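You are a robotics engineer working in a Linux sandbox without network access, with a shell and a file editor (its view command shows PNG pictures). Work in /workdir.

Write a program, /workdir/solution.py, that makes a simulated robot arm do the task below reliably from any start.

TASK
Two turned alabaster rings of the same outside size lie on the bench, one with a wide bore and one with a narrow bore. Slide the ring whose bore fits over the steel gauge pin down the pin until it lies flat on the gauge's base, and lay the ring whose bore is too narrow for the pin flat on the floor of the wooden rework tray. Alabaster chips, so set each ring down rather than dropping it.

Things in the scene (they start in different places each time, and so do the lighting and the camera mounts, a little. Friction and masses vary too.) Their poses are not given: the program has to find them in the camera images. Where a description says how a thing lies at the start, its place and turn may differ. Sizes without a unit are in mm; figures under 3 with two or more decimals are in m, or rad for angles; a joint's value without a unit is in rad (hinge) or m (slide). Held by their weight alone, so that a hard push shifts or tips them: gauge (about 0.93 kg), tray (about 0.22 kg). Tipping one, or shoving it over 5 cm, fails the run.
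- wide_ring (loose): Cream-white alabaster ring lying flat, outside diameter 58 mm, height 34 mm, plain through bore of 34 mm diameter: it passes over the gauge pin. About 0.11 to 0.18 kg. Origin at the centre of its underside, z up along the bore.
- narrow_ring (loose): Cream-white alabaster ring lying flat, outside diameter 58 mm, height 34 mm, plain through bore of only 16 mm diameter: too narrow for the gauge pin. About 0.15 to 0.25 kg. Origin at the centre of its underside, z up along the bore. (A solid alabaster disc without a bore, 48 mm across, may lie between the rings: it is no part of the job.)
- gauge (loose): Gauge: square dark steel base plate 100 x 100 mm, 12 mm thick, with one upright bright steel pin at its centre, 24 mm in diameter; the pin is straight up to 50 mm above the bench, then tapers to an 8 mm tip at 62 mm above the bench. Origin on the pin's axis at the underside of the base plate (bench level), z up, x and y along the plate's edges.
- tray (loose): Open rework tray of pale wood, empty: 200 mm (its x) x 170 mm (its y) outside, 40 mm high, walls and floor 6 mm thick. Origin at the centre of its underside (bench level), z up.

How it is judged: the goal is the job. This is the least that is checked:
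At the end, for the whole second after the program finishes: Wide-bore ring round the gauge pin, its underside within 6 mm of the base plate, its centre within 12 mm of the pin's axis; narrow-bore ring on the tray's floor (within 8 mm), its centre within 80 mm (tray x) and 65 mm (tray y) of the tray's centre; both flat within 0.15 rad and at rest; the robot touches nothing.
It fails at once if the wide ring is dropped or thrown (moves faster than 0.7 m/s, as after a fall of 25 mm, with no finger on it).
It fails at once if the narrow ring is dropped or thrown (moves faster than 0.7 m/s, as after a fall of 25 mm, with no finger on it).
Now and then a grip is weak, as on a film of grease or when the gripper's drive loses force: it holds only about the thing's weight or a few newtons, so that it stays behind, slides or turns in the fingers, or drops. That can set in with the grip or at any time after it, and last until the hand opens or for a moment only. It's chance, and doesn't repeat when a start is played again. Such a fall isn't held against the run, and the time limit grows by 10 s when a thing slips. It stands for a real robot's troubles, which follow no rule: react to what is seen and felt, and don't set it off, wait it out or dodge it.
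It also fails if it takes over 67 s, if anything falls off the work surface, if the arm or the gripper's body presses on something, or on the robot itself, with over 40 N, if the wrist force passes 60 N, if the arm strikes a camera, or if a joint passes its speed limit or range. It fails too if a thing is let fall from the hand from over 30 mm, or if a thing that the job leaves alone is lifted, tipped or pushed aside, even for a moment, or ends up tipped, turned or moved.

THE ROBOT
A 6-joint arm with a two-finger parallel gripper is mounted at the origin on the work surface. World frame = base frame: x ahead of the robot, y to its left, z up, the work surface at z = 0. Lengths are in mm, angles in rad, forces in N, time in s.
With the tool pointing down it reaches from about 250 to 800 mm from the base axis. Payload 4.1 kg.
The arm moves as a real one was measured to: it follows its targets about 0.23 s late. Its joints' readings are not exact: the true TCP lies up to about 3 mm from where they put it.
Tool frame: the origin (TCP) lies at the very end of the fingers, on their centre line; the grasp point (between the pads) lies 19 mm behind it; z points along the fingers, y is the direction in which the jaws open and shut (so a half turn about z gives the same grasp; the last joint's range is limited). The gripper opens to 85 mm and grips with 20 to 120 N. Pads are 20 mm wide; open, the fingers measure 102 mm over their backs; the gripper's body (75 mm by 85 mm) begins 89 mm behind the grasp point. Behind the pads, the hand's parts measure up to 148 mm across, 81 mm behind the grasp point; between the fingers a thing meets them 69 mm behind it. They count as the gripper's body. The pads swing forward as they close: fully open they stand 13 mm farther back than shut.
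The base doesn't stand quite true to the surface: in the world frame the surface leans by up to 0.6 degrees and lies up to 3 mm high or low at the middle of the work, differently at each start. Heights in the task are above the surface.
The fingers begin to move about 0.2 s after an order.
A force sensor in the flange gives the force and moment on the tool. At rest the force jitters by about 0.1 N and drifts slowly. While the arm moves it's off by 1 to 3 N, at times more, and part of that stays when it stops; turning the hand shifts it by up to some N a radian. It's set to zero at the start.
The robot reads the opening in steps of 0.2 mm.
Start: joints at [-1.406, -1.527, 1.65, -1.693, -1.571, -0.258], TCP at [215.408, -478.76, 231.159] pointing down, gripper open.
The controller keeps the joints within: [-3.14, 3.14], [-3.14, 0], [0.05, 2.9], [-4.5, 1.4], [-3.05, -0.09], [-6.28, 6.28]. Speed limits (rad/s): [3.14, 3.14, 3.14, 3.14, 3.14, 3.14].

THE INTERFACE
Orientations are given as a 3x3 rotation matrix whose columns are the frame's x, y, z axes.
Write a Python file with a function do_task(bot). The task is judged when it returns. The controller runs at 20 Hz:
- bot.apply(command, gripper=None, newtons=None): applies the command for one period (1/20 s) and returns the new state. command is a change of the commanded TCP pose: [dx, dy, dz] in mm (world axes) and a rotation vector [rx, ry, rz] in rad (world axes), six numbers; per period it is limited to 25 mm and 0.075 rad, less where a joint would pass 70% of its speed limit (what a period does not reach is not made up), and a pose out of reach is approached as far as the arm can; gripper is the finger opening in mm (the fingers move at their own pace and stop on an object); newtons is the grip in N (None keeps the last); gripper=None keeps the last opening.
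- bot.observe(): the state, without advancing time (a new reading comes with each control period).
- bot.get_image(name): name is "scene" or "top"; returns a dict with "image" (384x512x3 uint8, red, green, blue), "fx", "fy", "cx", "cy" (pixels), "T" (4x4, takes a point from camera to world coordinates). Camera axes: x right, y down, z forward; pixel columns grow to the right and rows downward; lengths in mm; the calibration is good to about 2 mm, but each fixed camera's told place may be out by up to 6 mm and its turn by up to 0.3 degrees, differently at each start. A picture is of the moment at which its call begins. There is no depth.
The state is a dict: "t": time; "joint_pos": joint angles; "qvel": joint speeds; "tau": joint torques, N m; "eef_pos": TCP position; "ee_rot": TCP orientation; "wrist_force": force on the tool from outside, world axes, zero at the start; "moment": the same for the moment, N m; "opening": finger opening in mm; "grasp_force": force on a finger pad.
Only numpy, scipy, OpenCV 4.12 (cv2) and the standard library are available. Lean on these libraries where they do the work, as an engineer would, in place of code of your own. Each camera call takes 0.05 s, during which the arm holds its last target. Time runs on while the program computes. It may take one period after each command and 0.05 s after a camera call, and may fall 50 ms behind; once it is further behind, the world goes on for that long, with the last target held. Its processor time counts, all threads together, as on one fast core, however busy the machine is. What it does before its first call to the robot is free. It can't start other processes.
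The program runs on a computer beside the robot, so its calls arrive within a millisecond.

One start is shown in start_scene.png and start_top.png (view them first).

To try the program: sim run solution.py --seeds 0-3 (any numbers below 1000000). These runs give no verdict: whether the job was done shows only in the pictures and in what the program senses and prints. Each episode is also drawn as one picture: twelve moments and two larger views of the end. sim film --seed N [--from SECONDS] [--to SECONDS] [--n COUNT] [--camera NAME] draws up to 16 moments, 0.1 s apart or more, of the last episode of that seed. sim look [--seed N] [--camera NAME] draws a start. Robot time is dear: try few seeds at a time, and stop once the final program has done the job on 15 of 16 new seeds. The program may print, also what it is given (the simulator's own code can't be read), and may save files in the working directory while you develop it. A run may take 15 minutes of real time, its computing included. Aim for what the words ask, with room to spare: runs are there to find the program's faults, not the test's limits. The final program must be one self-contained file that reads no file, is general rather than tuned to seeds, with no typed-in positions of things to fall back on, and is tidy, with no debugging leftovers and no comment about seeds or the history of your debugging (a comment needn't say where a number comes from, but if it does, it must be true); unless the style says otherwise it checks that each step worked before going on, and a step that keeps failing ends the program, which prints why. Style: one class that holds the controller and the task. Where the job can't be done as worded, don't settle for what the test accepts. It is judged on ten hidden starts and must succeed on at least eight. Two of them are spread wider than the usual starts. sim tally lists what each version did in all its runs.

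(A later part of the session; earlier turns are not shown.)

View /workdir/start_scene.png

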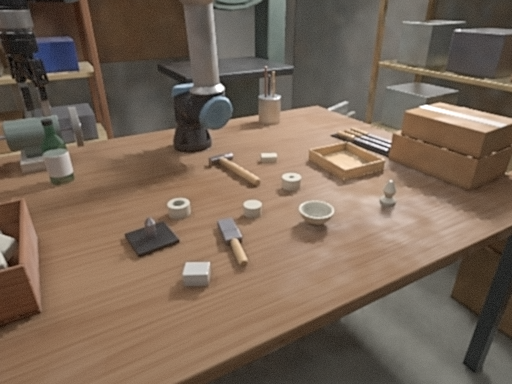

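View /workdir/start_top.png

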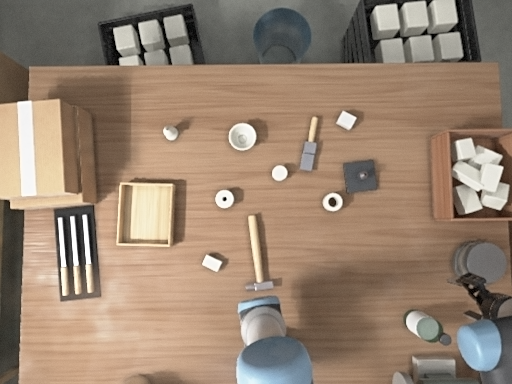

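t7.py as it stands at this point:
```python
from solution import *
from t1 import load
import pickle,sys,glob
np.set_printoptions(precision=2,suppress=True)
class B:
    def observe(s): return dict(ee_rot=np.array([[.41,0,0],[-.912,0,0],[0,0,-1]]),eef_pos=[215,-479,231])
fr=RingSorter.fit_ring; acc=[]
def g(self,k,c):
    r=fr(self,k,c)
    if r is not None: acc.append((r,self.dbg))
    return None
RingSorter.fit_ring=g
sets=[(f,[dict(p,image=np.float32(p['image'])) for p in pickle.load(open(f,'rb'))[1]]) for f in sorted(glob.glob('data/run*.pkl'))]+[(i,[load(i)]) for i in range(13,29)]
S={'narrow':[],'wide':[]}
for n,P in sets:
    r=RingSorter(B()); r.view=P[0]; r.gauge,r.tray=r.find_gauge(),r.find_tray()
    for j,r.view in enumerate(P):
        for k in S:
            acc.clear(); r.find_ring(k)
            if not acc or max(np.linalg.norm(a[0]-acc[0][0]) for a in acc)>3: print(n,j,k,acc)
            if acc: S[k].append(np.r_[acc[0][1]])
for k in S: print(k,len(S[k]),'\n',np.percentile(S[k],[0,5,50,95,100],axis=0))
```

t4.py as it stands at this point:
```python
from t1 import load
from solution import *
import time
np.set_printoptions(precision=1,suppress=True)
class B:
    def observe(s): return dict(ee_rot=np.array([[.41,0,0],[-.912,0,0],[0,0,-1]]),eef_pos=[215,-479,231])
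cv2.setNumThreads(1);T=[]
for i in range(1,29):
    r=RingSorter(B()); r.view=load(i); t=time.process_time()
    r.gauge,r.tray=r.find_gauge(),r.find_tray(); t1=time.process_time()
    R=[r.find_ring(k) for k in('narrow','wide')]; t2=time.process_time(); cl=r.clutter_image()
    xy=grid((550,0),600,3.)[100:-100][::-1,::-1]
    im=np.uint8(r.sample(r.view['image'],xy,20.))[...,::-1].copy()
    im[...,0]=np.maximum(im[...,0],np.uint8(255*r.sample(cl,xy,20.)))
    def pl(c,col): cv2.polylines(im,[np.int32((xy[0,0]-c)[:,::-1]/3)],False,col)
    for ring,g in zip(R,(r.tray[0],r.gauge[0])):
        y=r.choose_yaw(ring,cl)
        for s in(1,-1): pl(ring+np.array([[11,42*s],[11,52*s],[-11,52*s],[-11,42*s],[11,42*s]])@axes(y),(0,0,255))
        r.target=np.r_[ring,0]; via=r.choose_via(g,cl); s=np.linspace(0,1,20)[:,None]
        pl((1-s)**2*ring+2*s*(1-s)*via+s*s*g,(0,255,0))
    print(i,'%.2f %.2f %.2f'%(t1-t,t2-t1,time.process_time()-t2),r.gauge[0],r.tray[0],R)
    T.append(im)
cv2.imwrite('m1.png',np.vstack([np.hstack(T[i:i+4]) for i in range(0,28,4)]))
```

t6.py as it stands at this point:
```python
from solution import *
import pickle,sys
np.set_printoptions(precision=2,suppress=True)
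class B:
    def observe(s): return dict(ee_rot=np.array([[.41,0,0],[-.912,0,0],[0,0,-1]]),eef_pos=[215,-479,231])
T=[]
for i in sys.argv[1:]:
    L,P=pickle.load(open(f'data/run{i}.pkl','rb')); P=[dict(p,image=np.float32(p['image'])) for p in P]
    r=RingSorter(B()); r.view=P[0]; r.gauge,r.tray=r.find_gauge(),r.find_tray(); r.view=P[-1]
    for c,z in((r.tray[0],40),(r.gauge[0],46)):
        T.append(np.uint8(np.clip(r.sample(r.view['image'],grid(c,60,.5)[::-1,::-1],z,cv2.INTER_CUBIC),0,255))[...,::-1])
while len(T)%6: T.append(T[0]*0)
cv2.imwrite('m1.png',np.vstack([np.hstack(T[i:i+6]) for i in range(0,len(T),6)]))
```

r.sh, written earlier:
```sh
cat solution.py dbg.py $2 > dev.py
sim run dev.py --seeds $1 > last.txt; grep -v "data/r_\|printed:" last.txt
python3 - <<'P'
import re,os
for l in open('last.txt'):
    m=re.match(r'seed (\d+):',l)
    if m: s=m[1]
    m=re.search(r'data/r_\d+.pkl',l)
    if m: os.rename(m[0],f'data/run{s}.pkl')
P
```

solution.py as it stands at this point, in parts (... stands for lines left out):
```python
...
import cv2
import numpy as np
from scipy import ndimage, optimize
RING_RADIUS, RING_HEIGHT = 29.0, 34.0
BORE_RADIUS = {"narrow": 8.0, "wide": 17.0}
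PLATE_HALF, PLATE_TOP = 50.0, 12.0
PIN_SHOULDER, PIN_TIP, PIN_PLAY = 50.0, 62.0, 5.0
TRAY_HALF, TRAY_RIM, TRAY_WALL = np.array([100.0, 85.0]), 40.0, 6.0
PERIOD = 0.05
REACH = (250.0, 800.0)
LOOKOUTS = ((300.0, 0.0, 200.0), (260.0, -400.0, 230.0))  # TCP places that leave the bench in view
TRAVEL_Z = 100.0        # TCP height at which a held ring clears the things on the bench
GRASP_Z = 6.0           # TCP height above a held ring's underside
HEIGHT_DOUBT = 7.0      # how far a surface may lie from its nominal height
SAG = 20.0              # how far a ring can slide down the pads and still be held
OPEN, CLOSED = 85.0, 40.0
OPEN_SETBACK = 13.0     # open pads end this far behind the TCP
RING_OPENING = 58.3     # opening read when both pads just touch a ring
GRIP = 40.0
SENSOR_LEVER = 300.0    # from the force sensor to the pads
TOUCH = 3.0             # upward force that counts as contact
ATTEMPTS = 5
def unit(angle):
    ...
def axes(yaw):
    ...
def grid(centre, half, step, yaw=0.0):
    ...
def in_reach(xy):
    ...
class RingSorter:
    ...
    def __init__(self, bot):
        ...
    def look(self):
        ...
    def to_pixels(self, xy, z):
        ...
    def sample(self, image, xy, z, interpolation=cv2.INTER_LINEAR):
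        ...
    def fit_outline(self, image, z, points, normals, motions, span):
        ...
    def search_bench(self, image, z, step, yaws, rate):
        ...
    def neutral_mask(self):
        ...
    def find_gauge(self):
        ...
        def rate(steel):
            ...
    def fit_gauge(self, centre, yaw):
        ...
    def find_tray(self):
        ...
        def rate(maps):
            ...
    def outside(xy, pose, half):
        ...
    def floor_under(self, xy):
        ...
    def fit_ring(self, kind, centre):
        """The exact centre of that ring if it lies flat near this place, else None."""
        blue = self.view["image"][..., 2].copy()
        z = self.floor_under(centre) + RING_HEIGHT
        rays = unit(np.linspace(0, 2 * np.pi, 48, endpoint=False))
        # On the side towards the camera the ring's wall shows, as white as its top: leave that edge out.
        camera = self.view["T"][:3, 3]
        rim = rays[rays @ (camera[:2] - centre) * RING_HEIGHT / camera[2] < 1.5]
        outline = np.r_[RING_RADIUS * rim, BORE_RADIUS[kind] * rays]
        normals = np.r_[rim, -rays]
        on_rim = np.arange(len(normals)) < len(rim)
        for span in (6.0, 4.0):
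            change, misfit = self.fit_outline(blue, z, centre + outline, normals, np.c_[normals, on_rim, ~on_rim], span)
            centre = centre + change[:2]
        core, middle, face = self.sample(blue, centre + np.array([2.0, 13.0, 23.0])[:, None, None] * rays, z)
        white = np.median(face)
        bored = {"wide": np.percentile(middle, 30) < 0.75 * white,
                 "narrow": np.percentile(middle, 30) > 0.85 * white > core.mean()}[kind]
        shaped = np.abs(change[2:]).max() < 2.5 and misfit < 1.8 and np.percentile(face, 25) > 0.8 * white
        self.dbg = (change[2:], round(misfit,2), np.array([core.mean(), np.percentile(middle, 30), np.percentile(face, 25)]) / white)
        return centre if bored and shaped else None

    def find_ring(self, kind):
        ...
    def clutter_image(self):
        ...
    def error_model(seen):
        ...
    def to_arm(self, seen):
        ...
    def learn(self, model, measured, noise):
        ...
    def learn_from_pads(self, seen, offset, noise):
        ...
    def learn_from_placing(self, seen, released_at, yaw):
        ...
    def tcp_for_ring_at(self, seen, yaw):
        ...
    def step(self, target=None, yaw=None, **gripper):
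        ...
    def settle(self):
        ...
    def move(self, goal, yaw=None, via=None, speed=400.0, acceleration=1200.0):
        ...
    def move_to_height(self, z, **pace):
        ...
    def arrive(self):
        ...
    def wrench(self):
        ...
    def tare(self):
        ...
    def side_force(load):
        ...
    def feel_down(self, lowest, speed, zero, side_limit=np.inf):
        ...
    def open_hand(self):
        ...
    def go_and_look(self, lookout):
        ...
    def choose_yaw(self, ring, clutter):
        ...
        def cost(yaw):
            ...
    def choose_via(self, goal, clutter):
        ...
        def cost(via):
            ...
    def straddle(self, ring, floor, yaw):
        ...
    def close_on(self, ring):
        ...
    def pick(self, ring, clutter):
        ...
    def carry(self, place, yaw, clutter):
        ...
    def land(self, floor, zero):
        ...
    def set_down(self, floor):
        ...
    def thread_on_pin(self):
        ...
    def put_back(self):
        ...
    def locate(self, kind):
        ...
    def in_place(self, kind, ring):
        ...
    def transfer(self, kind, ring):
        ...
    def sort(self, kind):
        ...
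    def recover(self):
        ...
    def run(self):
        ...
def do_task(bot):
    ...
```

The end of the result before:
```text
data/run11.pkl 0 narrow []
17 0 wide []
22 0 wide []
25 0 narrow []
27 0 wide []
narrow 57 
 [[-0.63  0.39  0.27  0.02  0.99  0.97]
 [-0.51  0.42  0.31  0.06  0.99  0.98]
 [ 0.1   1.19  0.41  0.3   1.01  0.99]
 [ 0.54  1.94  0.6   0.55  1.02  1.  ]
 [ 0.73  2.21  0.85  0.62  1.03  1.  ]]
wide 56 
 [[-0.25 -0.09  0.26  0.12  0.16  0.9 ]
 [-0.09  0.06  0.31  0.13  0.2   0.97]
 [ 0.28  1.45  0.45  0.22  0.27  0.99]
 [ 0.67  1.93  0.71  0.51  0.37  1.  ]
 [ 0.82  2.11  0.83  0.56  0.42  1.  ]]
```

```bash
cd /workdir; python3 - <<'E'
s=open('solution.py').read()
s=s.replace("shaped = np.abs(change[2:]).max() < 2.5 and misfit < 1.8 and","shaped = abs(change[2]) < 2 and abs(change[3]) < 3.5 and misfit < 1.8 and")
open('solution.py','w').write(s)
E
python3 t7.py;  python3 - <<'E'
exec(open('t7.py').read().split('sets=')[0])
for i,k in((17,'wide'),(22,'wide'),(25,'narrow'),(27,'wide')):
    r=RingSorter(B()); r.view=load(i); r.gauge,r.tray=r.find_gauge(),r.find_tray()
    def g(self,k,c):
        x=fr(self,k,c); print(i,c,x,self.dbg); return 1
    RingSorter.fit_ring=g; r.find_ring(k)
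E
```

```text
data/run5.pkl 1 narrow [(array([571.83, 323.97]), (array([-0.24,  1.14]), np.float64(0.44), array([0.29, 1.02, 1.  ], dtype=float32))), (array([248.26, 245.06]), (array([1.87, 2.83]), np.float64(1.54), array([0.37, 0.95, 0.97], dtype=float32)))]
narrow 59 
 [[-0.63  0.39  0.27  0.02  0.99  0.97]
 [-0.51  0.43  0.31  0.06  0.99  0.98]
 [ 0.1   1.19  0.41  0.29  1.01  0.99]
 [ 0.66  2.19  0.73  0.55  1.02  1.  ]
 [ 1.18  3.17  1.06  0.62  1.03  1.  ]]
wide 59 
 [[-0.25 -0.09  0.26  0.12  0.16  0.9 ]
 [-0.09  0.07  0.31  0.13  0.2   0.97]
 [ 0.3   1.46  0.45  0.22  0.28  0.99]
 [ 0.86  2.18  0.85  0.51  0.37  1.  ]
 [ 1.67  3.32  1.24  0.56  0.43  1.  ]]
17 [ 392.5 -210. ] [ 392.03 -209.3 ] (array([1.32, 2.84]), np.float64(1.24), array([0.24, 0.36, 0.99], dtype=float32))
22 [ 490.  -137.5] [ 489.97 -137.79] (array([1.28, 2.81]), np.float64(1.04), array([0.16, 0.31, 1.  ], dtype=float32))
25 [ 545. -110.] [ 545.08 -109.08] (array([0.94, 2.88]), np.float64(1.06), array([0.17, 0.99, 1.  ], dtype=float32))
27 [ 657.5 -132.5] [ 657.29 -131.46] (array([1.67, 3.32]), np.float64(1.16), array([0.19, 0.43, 0.97], dtype=float32))
```

```bash
cd /workdir; python3 - <<'E'
s=open('solution.py').read()
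a=s.index("        # On the side towards the camera"); b=s.index("        core, middle, face =")
s=s[:a]+'''        outline, normals = np.r_[RING_RADIUS * rays, BORE_RADIUS[kind] * rays], np.r_[rays, -rays]
        # A wall that faces the camera can look as white as the top, so its edge is left out.
        camera = self.view["T"][:3, 3]
        sharp = normals @ (camera[:2] - centre) * RING_HEIGHT / camera[2] < 2.0
        outline, normals = outline[sharp], normals[sharp]
        for span in (6.0, 4.0):
            change, misfit = self.fit_outline(blue, z, centre + outline + 0.4 * normals, normals, normals, span)
            centre = centre + change
'''+s[b:]
s=s.replace("shaped = abs(change[2]) < 2 and abs(change[3]) < 3.5 and misfit < 1.8 and","shaped = misfit < 1.8 and")
s=s.replace("self.dbg = (change[2:], ","self.dbg = (white, ")
open('solution.py','w').write(s)
E
python3 t7.py; python3 t4.py | cut -d' ' -f1,5- | sed 's/.*\] \[array/[array/' | head -28
```

```text
narrow 59 
 [[213.27   0.51   0.02   0.98   0.97]
 [215.01   0.59   0.09   0.99   0.98]
 [231.38   0.83   0.3    1.     0.99]
 [239.95   1.15   0.54   1.02   1.  ]
 [244.     1.41   0.63   1.03   1.  ]]
wide 59 
 [[205.5    0.34   0.13   0.15   0.91]
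 [221.46   0.46   0.13   0.17   0.97]
 [236.07   0.8    0.22   0.25   0.99]
 [245.15   1.18   0.51   0.36   1.  ]
 [247.55   1.29   0.56   0.41   1.  ]]
[array([554.7, 190.9]), array([ 425.5, -217.8])]
[array([ 488. , -116.9]), array([461.6,  58.3])]
[array([453.7, 186.4]), array([ 554.7, -105.8])]
[array([599.1, -12.7]), array([647.1, 107.3])]
[array([426.8, 197.2]), array([ 536.2, -108.4])]
[array([503.5, 221.9]), array([459.4, -14.1])]
[array([430.9, 231.7]), array([ 589.8, -104.7])]
[array([418.2,  67.3]), array([ 465.9, -242.3])]
[array([482.7, -34.6]), array([528.1, 132.4])]
[array([580.8,  39.3]), array([ 526.3, -122.9])]
[array([ 437.5, -237.7]), array([459.9,  13.9])]
[array([491.4, 243. ]), array([ 556.7, -129.4])]
[array([ 415.3, -233.8]), array([426. , 128.3])]
[array([613.7, 227.1]), array([ 470.5, -115.1])]
[array([426. , 125.1]), array([580.4,  20.1])]
[array([ 472.3, -100.6]), array([442.9, 160.1])]
[array([487.4, 142.9]), array([ 391.9, -211.7])]
[array([598.3, -73.6]), array([535.7, 126.4])]
[array([ 540.2, -201.7]), array([509. , 253.6])]
[array([579.6, -52.8]), array([526.2,  82.2])]
[array([ 536.1, -189. ]), array([513.2, 229.6])]
[array([492.4, 200.2]), array([ 491.2, -139.8])]
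[array([ 523.8, -173.4]), array([627.3, 136.3])]
[array([561.3, -45.2]), array([558.3,  84.3])]
[array([ 546.5, -110.5]), array([538.1, 160.8])]
[array([581.5, -88.6]), array([502.9, 189.9])]
[array([395.8, 169.7]), array([ 659.7, -133.3])]
[array([599.2,  46.3]), array([607.3, -87.3])]
```

```bash
cd /workdir; python3 - <<'E'
s=open('solution.py').read()
s=s.replace('''        for span in (6.0, 4.0):
            change, misfit = self.fit_outline(blue, z, centre + outline + 0.4 * normals, normals, normals, span)
            centre = centre + change
''','''        motions = np.c_[normals, np.ones(len(normals))]  # the last one lets bright white spread a little
        for span in (6.0, 4.0):
            change, misfit = self.fit_outline(blue, z, centre + outline, normals, motions, span)
            centre = centre + change[:2]
''')
s=s.replace("shaped = misfit < 1.8 and","shaped = misfit < 1.8 and abs(change[2]) < 2.5 and")
s=s.replace("self.dbg = (white, ","self.dbg = (change[2], ")
open('solution.py','w').write(s)
E
python3 t7.py; python3 t4.py | cut -d' ' -f1,5- | sed 's/.*\] \[array/[array/' | sed -n '1p;8p;11p;17p;22p;27p'; cp solution.py sol_dbg.py; sed -i '/self.dbg = /d' solution.py; bash r.sh 13-20
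```

```text
narrow 59 
 [[-0.14  0.45  0.02  0.99  0.98]
 [ 0.05  0.52  0.07  0.99  0.98]
 [ 0.83  0.78  0.29  1.01  0.99]
 [ 1.23  1.03  0.55  1.02  1.  ]
 [ 1.54  1.2   0.63  1.03  1.  ]]
wide 59 
 [[0.29 0.33 0.12 0.16 0.91]
 [0.5  0.4  0.13 0.2  0.98]
 [0.92 0.8  0.22 0.27 0.99]
 [1.18 1.13 0.52 0.36 1.  ]
 [1.22 1.19 0.57 0.42 1.  ]]
[array([554.3, 190.4]), array([ 425.5, -217.1])]
[array([418.2,  67.3]), array([ 465.9, -241.4])]
[array([ 437.3, -237.1]), array([459.7,  14. ])]
[array([487.2, 142.3]), array([ 392., -211.])]
[array([492. , 199.4]), array([ 490.7, -139.1])]
[array([395.6, 169.2]), array([ 658.8, -132.6])]
seed 13: ran (34.73 s, 0.18 s of it while the program computed)
  peaks (forces smoothed over 0.04 s; joint_speed as a share of its limit): {'wrist_N': 16.58, 'joint_speed': 0.5}
    0.0 find_ring narrow [ 415.4 -233.2] rel [-166.    50.7] gauge [657.6 257.7]
    7.2 learn surprise [0.1] -> [-0.   0.1 -0.  -0. ]
    13.4 feel_down land z=12.3 F=[-1.7  0.8  8.9] side=[-2.4  1.2]
    16.5 find_ring narrow [ 584.8 -274.1] rel [3.3 9.7] gauge [657.7 257.8]
    16.5 learn surprise [-3.3 -9.7] -> [-6.  -3.4 -0.1 -0.5]
    16.5 find_ring wide [426.  127.7] rel [-231.7 -130.1] gauge [657.7 257.8]
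    22.7 learn surprise [-0.1] -> [-6.1 -3.4 -0.1 -0.4]
    30.1 feel_down land z=18.5 F=[-2.  -0.8  6. ] side=[-1.5 -0.5]
    33.3 find_ring wide [657.6 258.9] rel [0.2 0.8] gauge [657.4 258.1]
    Done: the narrow ring is in the tray and the wide ring is on the gauge.
seed 14: ran (35.35 s, 0.2 s of it while the program computed)
  peaks (forces smoothed over 0.04 s; joint_speed as a share of its limit): {'wrist_N': 13.93, 'joint_speed': 0.39}
    0.0 find_ring narrow [613.4 226.5] rel [184.6 -41. ] gauge [ 565.4 -418.2]
    8.2 learn surprise [-5.6] -> [ 3.5 -4.1 -0.2 -0.3]
    14.6 feel_down land z=11.3 F=[-1.7  0.1  8.4] side=[-1.4 -0.3]
    17.3 find_ring narrow [429.1 273. ] rel [0.3 5.4] gauge [ 565.1 -418.2]
    17.3 learn surprise [-0.3 -5.4] -> [ 0.8 -6.5 -0.7 -0.1]
    17.3 find_ring wide [ 470.2 -114.4] rel [-94.9 303.8] gauge [ 565.1 -418.2]
    23.3 learn surprise [-1.7] -> [-0.3 -6.5 -0.5 -1.7]
    30.6 feel_down land z=20.9 F=[-1.2  0.7  5.1] side=[-0.6  0.7]
    34.0 find_ring wide [ 566.2 -419.1] rel [ 1.1 -0.5] gauge [ 565.  -418.6]
    Done: the narrow ring is in the tray and the wide ring is on the gauge.
seed 15: ran (36.3 s, 0.2 s of it while the program computed)
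  peaks (forces smoothed over 0.04 s; joint_speed as a share of its limit): {'wrist_N': 18.11, 'joint_speed': 0.5}
    0.0 find_ring narrow [425.9 124.5] rel [   2.7 -279. ] gauge [ 448.  -414.9]
    7.5 learn surprise [0.1] -> [ 0.1 -0.  -0.  -0. ]
    13.4 feel_down land z=15.4 F=[-2.3 -2.   7.9] side=[-1.4 -0.8]
    16.6 find_ring narrow [427.8 406.6] rel [4.5 3.1] gauge [ 447.8 -415. ]
    16.6 learn surprise [-4.5 -3.1] -> [-1.6 -3.  -2.2 -0. ]
    16.6 find_ring wide [580.3  20.1] rel [132.5 435.1] gauge [ 447.8 -415. ]
    23.5 learn surprise [-0.1] -> [-1.6 -3.  -2.1 -0. ]
    31.7 feel_down land z=15.4 F=[-1.6  1.   6.8] side=[-1.7  1.7]
    34.9 find_ring wide [ 448.3 -413.3] rel [-0.1  1.9] gauge [ 448.4 -415.2]
    Done: the narrow ring is in the tray and the wide ring is on the gauge.
seed 16: ran (34.29 s, 0.14 s of it while the program computed)
  peaks (forces smoothed over 0.04 s; joint_speed as a share of its limit): {'wrist_N': 15.27, 'joint_speed': 0.56}
    0.0 find_ring narrow [471.6 -99.6] rel [-109.7  169. ] gauge [559.4 283.5]
    6.8 learn surprise [-2.6] -> [-1.8  1.8 -0.1 -0.1]
    12.9 feel_down land z=13.9 F=[ 0.5 -0.1  4.1] side=[-0.6  0.4]
    15.9 find_ring narrow [ 577.2 -269.5] rel [-4.2 -1. ] gauge [560.1 283.3]
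    15.9 learn surprise [4.2 1. ] -> [ 0.1  3.9 -0.9  0.3]
    15.9 find_ring wide [442.6 159.3] rel [-117.5 -124. ] gauge [560.1 283.3]
    22.8 learn surprise [1.1] -> [ 0.4  3.5 -2.3 -0.2]
    29.9 feel_down land z=18.5 F=[-0.8 -0.1  5.4] side=[-0.7 -0.4]
    32.9 find_ring wide [559.2 283.4] rel [-1.  -0.1] gauge [560.2 283.4]
    Done: the narrow ring is in the tray and the wide ring is on the gauge.
seed 17: ran (38.07 s, 0.17 s of it while the program computed)
  peaks (forces smoothed over 0.04 s; joint_speed as a share of its limit): {'wrist_N': 15.04, 'joint_speed': 0.52}
    0.0 find_ring narrow [487.2 142.3] rel [ 63.2 553.8] gauge [513.3 357.4]
    7.7 learn surprise [1.7] -> [ 1.5  0.5  0.  -0.1]
    14.7 feel_down land z=9.0 F=[-1.2  1.   6.7] side=[-1.1  1.9]
    17.9 find_ring narrow [ 433.9 -399. ] rel [ 9.9 12.4] gauge [513.2 357.9]
    17.9 learn surprise [ -9.9 -12.4] -> [ 4.  -9.2 -0.8 -3.4]
    17.9 find_ring wide [ 391.9 -211.1] rel [-121.3 -569. ] gauge [513.2 357.9]
    24.9 learn surprise [0.1] -> [ 4.  -9.2 -0.9 -3.4]
    33.6 feel_down land z=23.8 F=[-2.  -0.2  8.3] side=[-1.1 -0.7]
    36.7 find_ring wide [513.  358.6] rel [-0.3  0.7] gauge [513.3 357.9]
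    Done: the narrow ring is in the tray and the wide ring is on the gauge.
seed 18: ran (34.84 s, 0.19 s of it while the program computed)
  peaks (forces smoothed over 0.04 s; joint_speed as a share of its limit): {'wrist_N': 12.84, 'joint_speed': 0.52}
    0.0 find_ring narrow [597.6 -73.2] rel [  5.6 250.8] gauge [564.1 416.2]
    7.2 learn surprise [-1.7] -> [ 0.8 -1.4  0.1 -0. ]
    13.4 feel_down land z=12.6 F=[-1.4  0.2  5.9] side=[-0.9  0.9]
    16.6 find_ring narrow [ 593.7 -316.8] rel [1.7 7.2] gauge [563.8 416.5]
    16.6 learn surprise [-1.7 -7.2] -> [-3.5 -3.9  0.4 -0. ]
    16.6 find_ring wide [535.4 126. ] rel [ -28.4 -290.4] gauge [563.8 416.5]
    22.7 learn surprise [-0.] -> [-3.5 -3.9  0.4 -0. ]
    30.1 feel_down land z=19.8 F=[-1.2 -0.7  6.5] side=[-1.  -0.8]
    33.4 find_ring wide [562.9 416.9] rel [-1.3 -0.2] gauge [564.3 417.1]
    Done: the narrow ring is in the tray and the wide ring is on the gauge.
seed 19: ran (38.08 s, 0.23 s of it while the program computed)
  peaks (forces smoothed over 0.04 s; joint_speed as a share of its limit): {'wrist_N': 12.84, 'joint_speed': 0.55}
    0.0 find_ring narrow [ 540.2 -201.7] rel [ 124.2 -609.7] gauge [ 494.8 -365.9]
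    6.8 learn surprise [-5.6] -> [-5.4  0.5 -0.1 -0.3]
    14.0 feel_down land z=15.1 F=[-2.3 -0.7  8.9] side=[-1.4 -1.3]
    17.1 find_ring narrow [422.6 414.1] rel [6.6 6.1] gauge [ 494.7 -366.2]
    17.1 learn surprise [-6.6 -6.1] -> [-6.  -5.5 -0.8  0. ]
    17.1 find_ring wide [508.9 253.4] rel [ 14.2 619.6] gauge [ 494.7 -366.2]
    23.8 learn surprise [0.6] -> [-5.8 -5.8 -0.4 -0.6]
    33.6 feel_down land z=15.7 F=[-1.   1.5  9.5] side=[-2.   1.6]
    36.7 find_ring wide [ 496.6 -365.5] rel [1.9 0.5] gauge [ 494.7 -366. ]
    Done: the narrow ring is in the tray and the wide ring is on the gauge.
seed 20: ran (34.27 s, 0.17 s of it while the program computed)
  peaks (forces smoothed over 0.04 s; joint_speed as a share of its limit): {'wrist_N': 13.63, 'joint_speed': 0.54}
    0.0 find_ring narrow [578.8 -52.4] rel [151.  312.3] gauge [446.  251.3]
    7.3 learn surprise [-1.1] -> [-1.1 -0.3 -0.  -0. ]
    13.4 feel_down land z=13.6 F=[-0.9  1.8  8.8] side=[-1.   1.2]
    16.4 find_ring narrow [ 425.  -373.5] rel [-2.8 -8.8] gauge [446.2 251.3]
    16.4 learn surprise [2.8 8.8] -> [-2.7  5.6 -1.1 -1.6]
    16.4 find_ring wide [525.4  82. ] rel [  79.2 -169.3] gauge [446.2 251.3]
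    22.8 learn surprise [-2.1] -> [-1.5  4.7 -2.8 -2.6]
    30.1 feel_down land z=17.3 F=[-1.6  0.4  7.3] side=[-0.7 -0.3]
    32.9 find_ring wide [445.8 251.4] rel [-0.2  0.1] gauge [446.  251.2]
    Done: the narrow ring is in the tray and the wide ring is on the gauge.
seed 13 drawn, picture: /workdir/pics/film_49_13.png
seed 14 drawn, picture: /workdir/pics/film_49_14.png
seed 15 drawn, picture: /workdir/pics/film_49_15.png
seed 16 drawn, picture: /workdir/pics/film_49_16.png
seed 17 drawn, picture: /workdir/pics/film_49_17.png
seed 18 drawn, picture: /workdir/pics/film_49_18.png
seed 19 drawn, picture: /workdir/pics/film_49_19.png
seed 20 drawn, picture: /workdir/pics/film_49_20.png
8 run
```

```bash
cd /workdir; cat > inj.py <<'E'

_G={21:(512,384),22:(622,280),23:(604,345),24:(477,-378),25:(536,306),26:(461,-223),27:(501,-338),28:(464,286)}
def _seed(s): return min(_G,key=lambda k:np.linalg.norm(s.gauge[0]-_G[k]))
_kind=['']; _done=set()
_tr=RingSorter.transfer
def _t(self,kind,ring): _kind[0]=kind; return _tr(self,kind,ring)
RingSorter.transfer=_t
_DROP={21:('narrow',lambda s:_tag[-1]=='carry' and s.outside(s.state['eef_pos'][:2],s.tray,TRAY_HALF)<45),
 22:('wide',lambda s:_tag[-1]=='carry' and np.linalg.norm(s.state['eef_pos'][:2]-s.grasp[1])>100),
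 23:('wide',lambda s:_tag[-1]=='thread_on_pin'),
 24:('wide',lambda s:_tag[-1]=='carry' and np.linalg.norm(s.state['eef_pos'][:2]-s.gauge[0])<110),
 28:('narrow',lambda s:_tag[-1]=='carry' and np.linalg.norm(s.state['eef_pos'][:2]-s.grasp[1])>40)}
_s2=RingSorter.step; _c=[0]
def _step2(self,*a,**k):
    d=_DROP.get(_seed(self))
    if d and self.holding and _kind[0]==d[0] and 'd' not in _done and d[1](self):
        _done.add('d'); k['gripper']=75; print('%.1f INJECT drop'%self.state['t'])
    if self.holding and 'd' in _done and 'e' not in _done and self.state['opening']>62:
        _done.add('e'); ap=self.bot.apply
        class B:
            def apply(s,*a,**k):
                self.bot=bot0; return dict(ap(*a,**k),opening=40.)
        bot0=self.bot; self.bot=B()
    _s2(self,*a,**k)
RingSorter.step=_step2
_sd=RingSorter.straddle
def _straddle(self,ring,floor,yaw):
    if _seed(self)==25 and 'g' not in _done: _done.add('g'); self.error[:2]+=axes(yaw)[1]*21
    if _seed(self)==26 and 'g' not in _done: _done.add('g'); self.error[:2]-=axes(yaw)[1]*21
    return _sd(self,ring,floor,yaw)
RingSorter.straddle=_straddle
_tf=RingSorter.tcp_for_ring_at
def _tcp(self,seen,yaw):
    o={25:(8,-7),26:(-5,5),27:(0,18)}.get(_seed(self),(0,0)) if _kind[0]=='wide' and 'p' not in _done else (0,0)
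    if _kind[0]=='wide': _done.add('p')
    return _tf(self,seen,yaw)+o
RingSorter.tcp_for_ring_at=_tcp
E
bash r.sh 21-28 inj.py; python3 t6.py 21 22 23 24 25 26 27 28; python3 -c "
import pickle,numpy as np,cv2
T=[pickle.load(open(f'data/run{i}.pkl','rb'))[1] for i in (21,22,24,28)]
cv2.imwrite('m2.png',cv2.resize(np.vstack([np.hstack([T[j][k]['image'][70:290,80:440,::-1] for k in (0,1,2)]) for j in range(4)]),None,fx=1.5,fy=1.5))"
```

View /workdir/m2.png

```text
seed 21: ran (26.82 s, 0.28 s of it while the program computed)
  peaks (forces smoothed over 0.04 s; joint_speed as a share of its limit): {'wrist_N': 13.76, 'joint_speed': 0.42}
    0.0 find_ring narrow [ 536.1 -188.8] rel [ -3.2 172.8] gauge [512.  384.4]
    6.8 learn surprise [-8.6] -> [-8.3  0.  -0.1 -0.4]
    7.1 WEAK pick [ 535.9 -188.7   10.9] 23.364019193686545
    narrow ring: the ring slipped out of the fingers
    10.0 find_ring narrow [ 558.9 -192.3] rel [ 19.6 169.4] gauge [512.1 384.9]
    16.2 learn surprise [0.1] -> [-8.2 -0.1 -0.1 -0.4]
    18.1 INJECT drop
    18.4 WEAK carry [ 542.8 -260.6   99.9] 0.0
    narrow ring: the ring slipped out of the fingers
    20.8 find_ring narrow None rel None gauge [512.  384.7]
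    23.1 find_ring narrow None rel None gauge [512.  384.7]
    25.3 find_ring narrow None rel None gauge [512.  384.7]
    Stopped: the narrow ring is not to be seen lying flat within reach
seed 22: ran (48.4 s, 0.3 s of it while the program computed)
  peaks (forces smoothed over 0.04 s; joint_speed as a share of its limit): {'wrist_N': 15.22, 'joint_speed': 0.38}
    0.0 find_ring narrow [492.  199.4] rel [-21.  526.8] gauge [621.7 279.6]
    7.9 learn surprise [0.] -> [0. 0. 0. 0.]
    15.0 feel_down land z=15.4 F=[-1.3  1.2  8.4] side=[-2.2  2.2]
    18.0 find_ring narrow [ 512.4 -329.8] rel [-0.6 -2.4] gauge [621.5 279.7]
    18.0 learn surprise [0.6 2.4] -> [-0.8  1.3 -0.1  0.4]
    18.0 find_ring wide [ 490.7 -139. ] rel [-130.8 -418.7] gauge [621.5 279.7]
    25.2 learn surprise [0.] -> [-0.8  1.3 -0.1  0.4]
    27.3 INJECT drop
    27.6 WEAK carry [600.3 -19.9 100. ] 0.0
    wide ring: the ring slipped out of the fingers
    29.9 find_ring wide [588.7   1.7] rel [ -32.7 -277.9] gauge [621.3 279.6]
    36.9 learn surprise [-1.1] -> [-0.1  0.9 -0.8  0.3]
    40.5 WEAK feel_down [620.7 280.2  90.7] 11.455389792304231
    43.9 feel_down land z=23.2 F=[-2.3  0.3  8.3] side=[-1.6 -0.7]
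    47.0 find_ring wide [620.9 280.4] rel [-0.3  0.7] gauge [621.2 279.7]
    Done: the narrow ring is in the tray and the wide ring is on the gauge.
seed 23: ran (28.92 s, 0.23 s of it while the program computed)
  peaks (forces smoothed over 0.04 s; joint_speed as a share of its limit): {'wrist_N': 12.12, 'joint_speed': 0.5}
    0.0 find_ring narrow [ 523.6 -172.9] rel [ 48.2 159. ] gauge [603.9 345. ]
    6.8 learn surprise [-2.6] -> [-2.5  0.  -0.  -0.1]
    12.9 feel_down land z=13.6 F=[-1.1  1.9  7.3] side=[-1.1  1.1]
    15.9 find_ring narrow [ 469.6 -337.3] rel [-5.8 -5.4] gauge [603.9 345.1]
    15.9 learn surprise [5.8 5.4] -> [-2.4  5.2 -0.6  0.1]
    15.9 find_ring wide [626.4 135.7] rel [  22.5 -209.4] gauge [603.9 345.1]
    22.3 learn surprise [-0.6] -> [-2.6  4.9 -1.3  0.6]
    24.5 INJECT drop
    24.8 WEAK thread_on_pin [600.8 348.5  98.6] 0.0
    wide ring: the ring slipped out of the fingers
    27.5 find_ring wide [601.2 346.6] rel [-2.5  1.3] gauge [603.8 345.3]
    Done: the narrow ring is in the tray and the wide ring is on the gauge.
seed 24: ran (34.03 s, 0.28 s of it while the program computed)
  peaks (forces smoothed over 0.04 s; joint_speed as a share of its limit): {'wrist_N': 11.41, 'joint_speed': 0.3}
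    0.0 find_ring narrow [560.4 -44.8] rel [  98.6 -464.4] gauge [ 477.4 -378.1]
    7.3 learn surprise [-1.7] -> [-1.4 -0.8 -0.  -0. ]
    13.5 feel_down land z=16.1 F=[-1.9 -0.5  8.8] side=[-0.8 -0.9]
    16.8 find_ring narrow [464.4 434.3] rel [ 2.6 14.6] gauge [ 477.4 -378.1]
    16.8 learn surprise [ -2.6 -14.6] -> [ 3.6 -9.2 -1.9 -0.7]
    16.8 find_ring wide [557.7  84. ] rel [ 80.3 462.1] gauge [ 477.4 -378.1]
    22.9 learn surprise [-0.6] -> [ 3.9 -9.5 -1.3 -0.9]
    25.3 INJECT drop
    25.5 WEAK carry [ 499.  -338.3   99.9] 0.0
    wide ring: the ring slipped out of the fingers
    28.1 find_ring wide None rel None gauge [ 476.6 -380.4]
    30.4 find_ring wide None rel None gauge [ 476.6 -380.4]
    32.6 find_ring wide None rel None gauge [ 476.6 -380.4]
    Stopped: the wide ring is not to be seen lying flat within reach
seed 25: ran (45.99 s, 0.14 s of it while the program computed)
  peaks (forces smoothed over 0.04 s; joint_speed as a share of its limit): {'wrist_N': 32.02, 'joint_speed': 0.43}
    0.0 find_ring narrow [ 546.2 -110.1] rel [ 39.1 149.5] gauge [536.4 306.3]
    4.4 feel_down straddle z=20.8 F=[-5.9  2.8 22.1] side=[-9.   3.6]
    4.4 learn surprise [-14.5] -> [ 7.7 -2.1 -0.4 -0.3]
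    9.0 learn surprise [-5.6] -> [ 3.5 -0.9 -0.6 -0.4]
    9.3 WEAK pick [ 553.6 -112.1   11. ] 21.713439718005247
    narrow ring: the ring slipped out of the fingers
    12.2 find_ring narrow [ 551.8 -111.5] rel [ 44.7 148.2] gauge [536.5 306.9]
    18.4 learn surprise [-0.6] -> [ 3.2 -0.9 -0.6 -0.4]
    24.5 feel_down land z=13.5 F=[-1.4  1.5  7. ] side=[-1.5  1.9]
    27.3 find_ring narrow [ 510.2 -259.1] rel [3.2 0.5] gauge [536.7 306.9]
    27.3 learn surprise [-3.2 -0.5] -> [ 2.7 -2.8 -1.2 -0.9]
    27.3 find_ring wide [537.8 160.3] rel [   1.  -146.6] gauge [536.7 306.9]
    33.7 learn surprise [1.7] -> [ 2.3 -2.1  0.8 -0. ]
    38.2 feel_down thread_on_pin z=60.9 F=[0.1 1.1 1.6] side=[-0.5  0.6]
    41.6 feel_down land z=18.6 F=[-1.6  0.   6.2] side=[-1.2 -0.6]
    44.6 find_ring wide [540.5 303.6] rel [ 3.6 -3.3] gauge [536.9 306.9]
    Done: the narrow ring is in the tray and the wide ring is on the gauge.
seed 26: ran (65.46 s, 0.16 s of it while the program computed)
  peaks (forces smoothed over 0.04 s; joint_speed as a share of its limit): {'wrist_N': 18.98, 'joint_speed': 0.53}
    0.0 find_ring narrow [581.1 -88.2] rel [ 183.7 -442. ] gauge [ 461.4 -223.2]
    4.6 feel_down straddle z=17.8 F=[-3.5  0.7 12.2] side=[-1.8  0.3]
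    4.6 learn surprise [14.5] -> [-7.5  2.7  0.6  0.2]
    9.3 learn surprise [13.6] -> [-7.5  2.7  0.6  0.2]
    16.4 feel_down land z=11.4 F=[-2.1 -2.1 11.9] side=[-3.  -2.3]
    19.4 find_ring narrow [387.9 358. ] rel [-9.5  4.1] gauge [ 461.4 -223.2]
    19.4 learn surprise [ 9.5 -4.1] -> [-3.3  4.5 -7.  -0.1]
    19.4 find_ring wide [502.5 189.1] rel [ 41.1 412.3] gauge [ 461.4 -223.2]
    25.8 learn surprise [7.6] -> [-3.3  4.5 -7.  -0.1]
    31.5 feel_down thread_on_pin z=67.9 F=[-1.3  2.  10.7] side=[-1.   1.2]
    32.5 feel_down thread_on_pin z=69.3 F=[-0.5  1.2  7.1] side=[-0.6  0.9]
    33.5 feel_down thread_on_pin z=69.1 F=[-0.6  1.4  9.8] side=[-0.8  1.2]
    34.5 feel_down thread_on_pin z=68.8 F=[-0.9  1.2  9.2] side=[-0.6  1.1]
    35.5 feel_down thread_on_pin z=67.6 F=[-1.2  1.4  9.1] side=[-0.6  1.1]
    36.8 feel_down thread_on_pin z=60.2 F=[-2.4  1.9  3.3] side=[-2.1  2. ]
    wide ring: the ring does not go over the pin
    43.2 feel_down land z=6.8 F=[-2.8 -0.4 10.9] side=[-2.7 -0.5]
    46.0 find_ring wide [494.9 188.8] rel [ 34.4 411.9] gauge [ 460.5 -223.1]
    52.2 learn surprise [7.6] -> [-3.3  4.5 -7.  -0.1]
    58.2 feel_down thread_on_pin z=61.1 F=[1.2 0.6 0.6] side=[ 1.3 -0.1]
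    61.4 feel_down land z=20.1 F=[-1.6  1.6 10.9] side=[-2.3  1.2]
    64.1 find_ring wide [ 457.6 -220.4] rel [-2.5  2.5] gauge [ 460.2 -222.8]
    Done: the narrow ring is in the tray and the wide ring is on the gauge.
seed 27: ran (70.1 s, 0.25 s of it while the program computed)
  peaks (forces smoothed over 0.04 s; joint_speed as a share of its limit): {'wrist_N': 15.02, 'joint_speed': 0.38}
    0.0 find_ring narrow [395.6 169.2] rel [-160.5 -209.4] gauge [ 501.1 -338.4]
    7.7 learn surprise [0.] -> [0. 0. 0. 0.]
    7.9 WEAK pick [395.4 169.2   8.6] 11.667695822543465
    narrow ring: the ring slipped out of the fingers
    10.7 find_ring narrow [395.6 169.7] rel [-160.5 -209. ] gauge [ 501.  -338.2]
    16.6 learn surprise [-5.6] -> [-5.1  2.   0.4  0.2]
    17.2 WEAK pick [395.7 169.7  36.1] 9.399389567552134
    22.3 feel_down land z=18.8 F=[-2.  -0.9 11.1] side=[-1.7 -1. ]
    25.5 find_ring narrow [557.4 381.7] rel [1.3 3. ] gauge [ 500.8 -338.2]
    25.5 find_ring wide [ 658.8 -132.7] rel [158.  205.5] gauge [ 500.8 -338.2]
    32.7 learn surprise [-3.1] -> [-7.3  6.  -1.8 -1.8]
    37.5 feel_down thread_on_pin z=65.1 F=[-2.   0.6  8.1] side=[-1.   0.7]
    38.5 feel_down thread_on_pin z=65.3 F=[-1.2  1.2 10.6] side=[-0.9  0.7]
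    39.5 feel_down thread_on_pin z=65.3 F=[-1.9  1.4 10.3] side=[-0.9  0.8]
    40.5 feel_down thread_on_pin z=65.1 F=[-1.3  1.1  8.6] side=[-0.6  0.5]
    41.4 feel_down thread_on_pin z=64.7 F=[-0.7  0.7  6.3] side=[-0.4  0.4]
    42.6 feel_down thread_on_pin z=58.4 F=[-1.2  1.4  2.1] side=[-0.9  1.4]
    wide ring: the ring does not go over the pin
    48.6 feel_down land z=6.8 F=[-1.3  0.1  6.2] side=[-1.2  0.5]
    51.6 find_ring wide [ 661.3 -132.3] rel [159.9 206.5] gauge [ 501.4 -338.8]
    58.0 learn surprise [-0.6] -> [-7.6  6.4 -2.  -2. ]
    65.7 feel_down land z=16.2 F=[-1.   0.6  9.2] side=[-1.4  0.8]
    68.7 find_ring wide [ 501.2 -339.6] rel [-0.  -0.9] gauge [ 501.2 -338.7]
    Done: the narrow ring is in the tray and the wide ring is on the gauge.
seed 28: ran (54.5 s, 0.2 s of it while the program computed)
  peaks (forces smoothed over 0.04 s; joint_speed as a share of its limit): {'wrist_N': 13.94, 'joint_speed': 0.49}
    0.0 find_ring narrow [598.3  46.2] rel [146.  296.9] gauge [463.8 286.3]
    7.6 learn surprise [-8.2] -> [ 1.4 -7.8 -0.1 -0.2]
    9.4 INJECT drop
    9.7 WEAK carry [536.5 -21.9 100. ] 0.0
    narrow ring: the ring slipped out of the fingers
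    11.7 find_ring narrow [522.3 -17.3] rel [ 69.9 233.4] gauge [463.9 286.6]
    17.7 learn surprise [0.6] -> [ 2.1 -7.6 -0.1 -0.2]
    23.9 feel_down land z=12.2 F=[-1.7  1.9 10.3] side=[-2.5  2.2]
    26.7 find_ring narrow [ 454.7 -255.8] rel [ 2.4 -5. ] gauge [464.6 286.1]
    26.7 learn surprise [-2.4  5. ] -> [-0.2 -6.6 -2.5 -2.4]
    26.7 find_ring wide [606.7 -86.9] rel [ 142.1 -373. ] gauge [464.6 286.1]
    32.9 learn surprise [-0.1] -> [-0.2 -6.6 -2.5 -2.4]
    33.1 WEAK pick [605.8 -93.5   8.5] 8.80687186778232
    wide ring: the ring slipped out of the fingers
    36.2 find_ring wide [606.9 -86.9] rel [ 143.2 -373.1] gauge [463.7 286.2]
    42.5 learn surprise [-0.] -> [-0.2 -6.6 -2.5 -2.4]
    50.3 feel_down land z=17.8 F=[-1.7 -0.4  8.7] side=[-1.4 -0.7]
    53.1 find_ring wide [462.2 286.8] rel [-2.   0.2] gauge [464.2 286.6]
    Done: the narrow ring is in the tray and the wide ring is on the gauge.
seed 21 drawn, picture: /workdir/pics/film_57_21.png
seed 22 drawn, picture: /workdir/pics/film_57_22.png
seed 23 drawn, picture: /workdir/pics/film_57_23.png
seed 24 drawn, picture: /workdir/pics/film_57_24.png
seed 25 drawn, picture: /workdir/pics/film_57_25.png
seed 26 drawn, picture: /workdir/pics/film_57_26.png
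seed 27 drawn, picture: /workdir/pics/film_57_27.png
seed 28 drawn, picture: /workdir/pics/film_57_28.png
8 run
```

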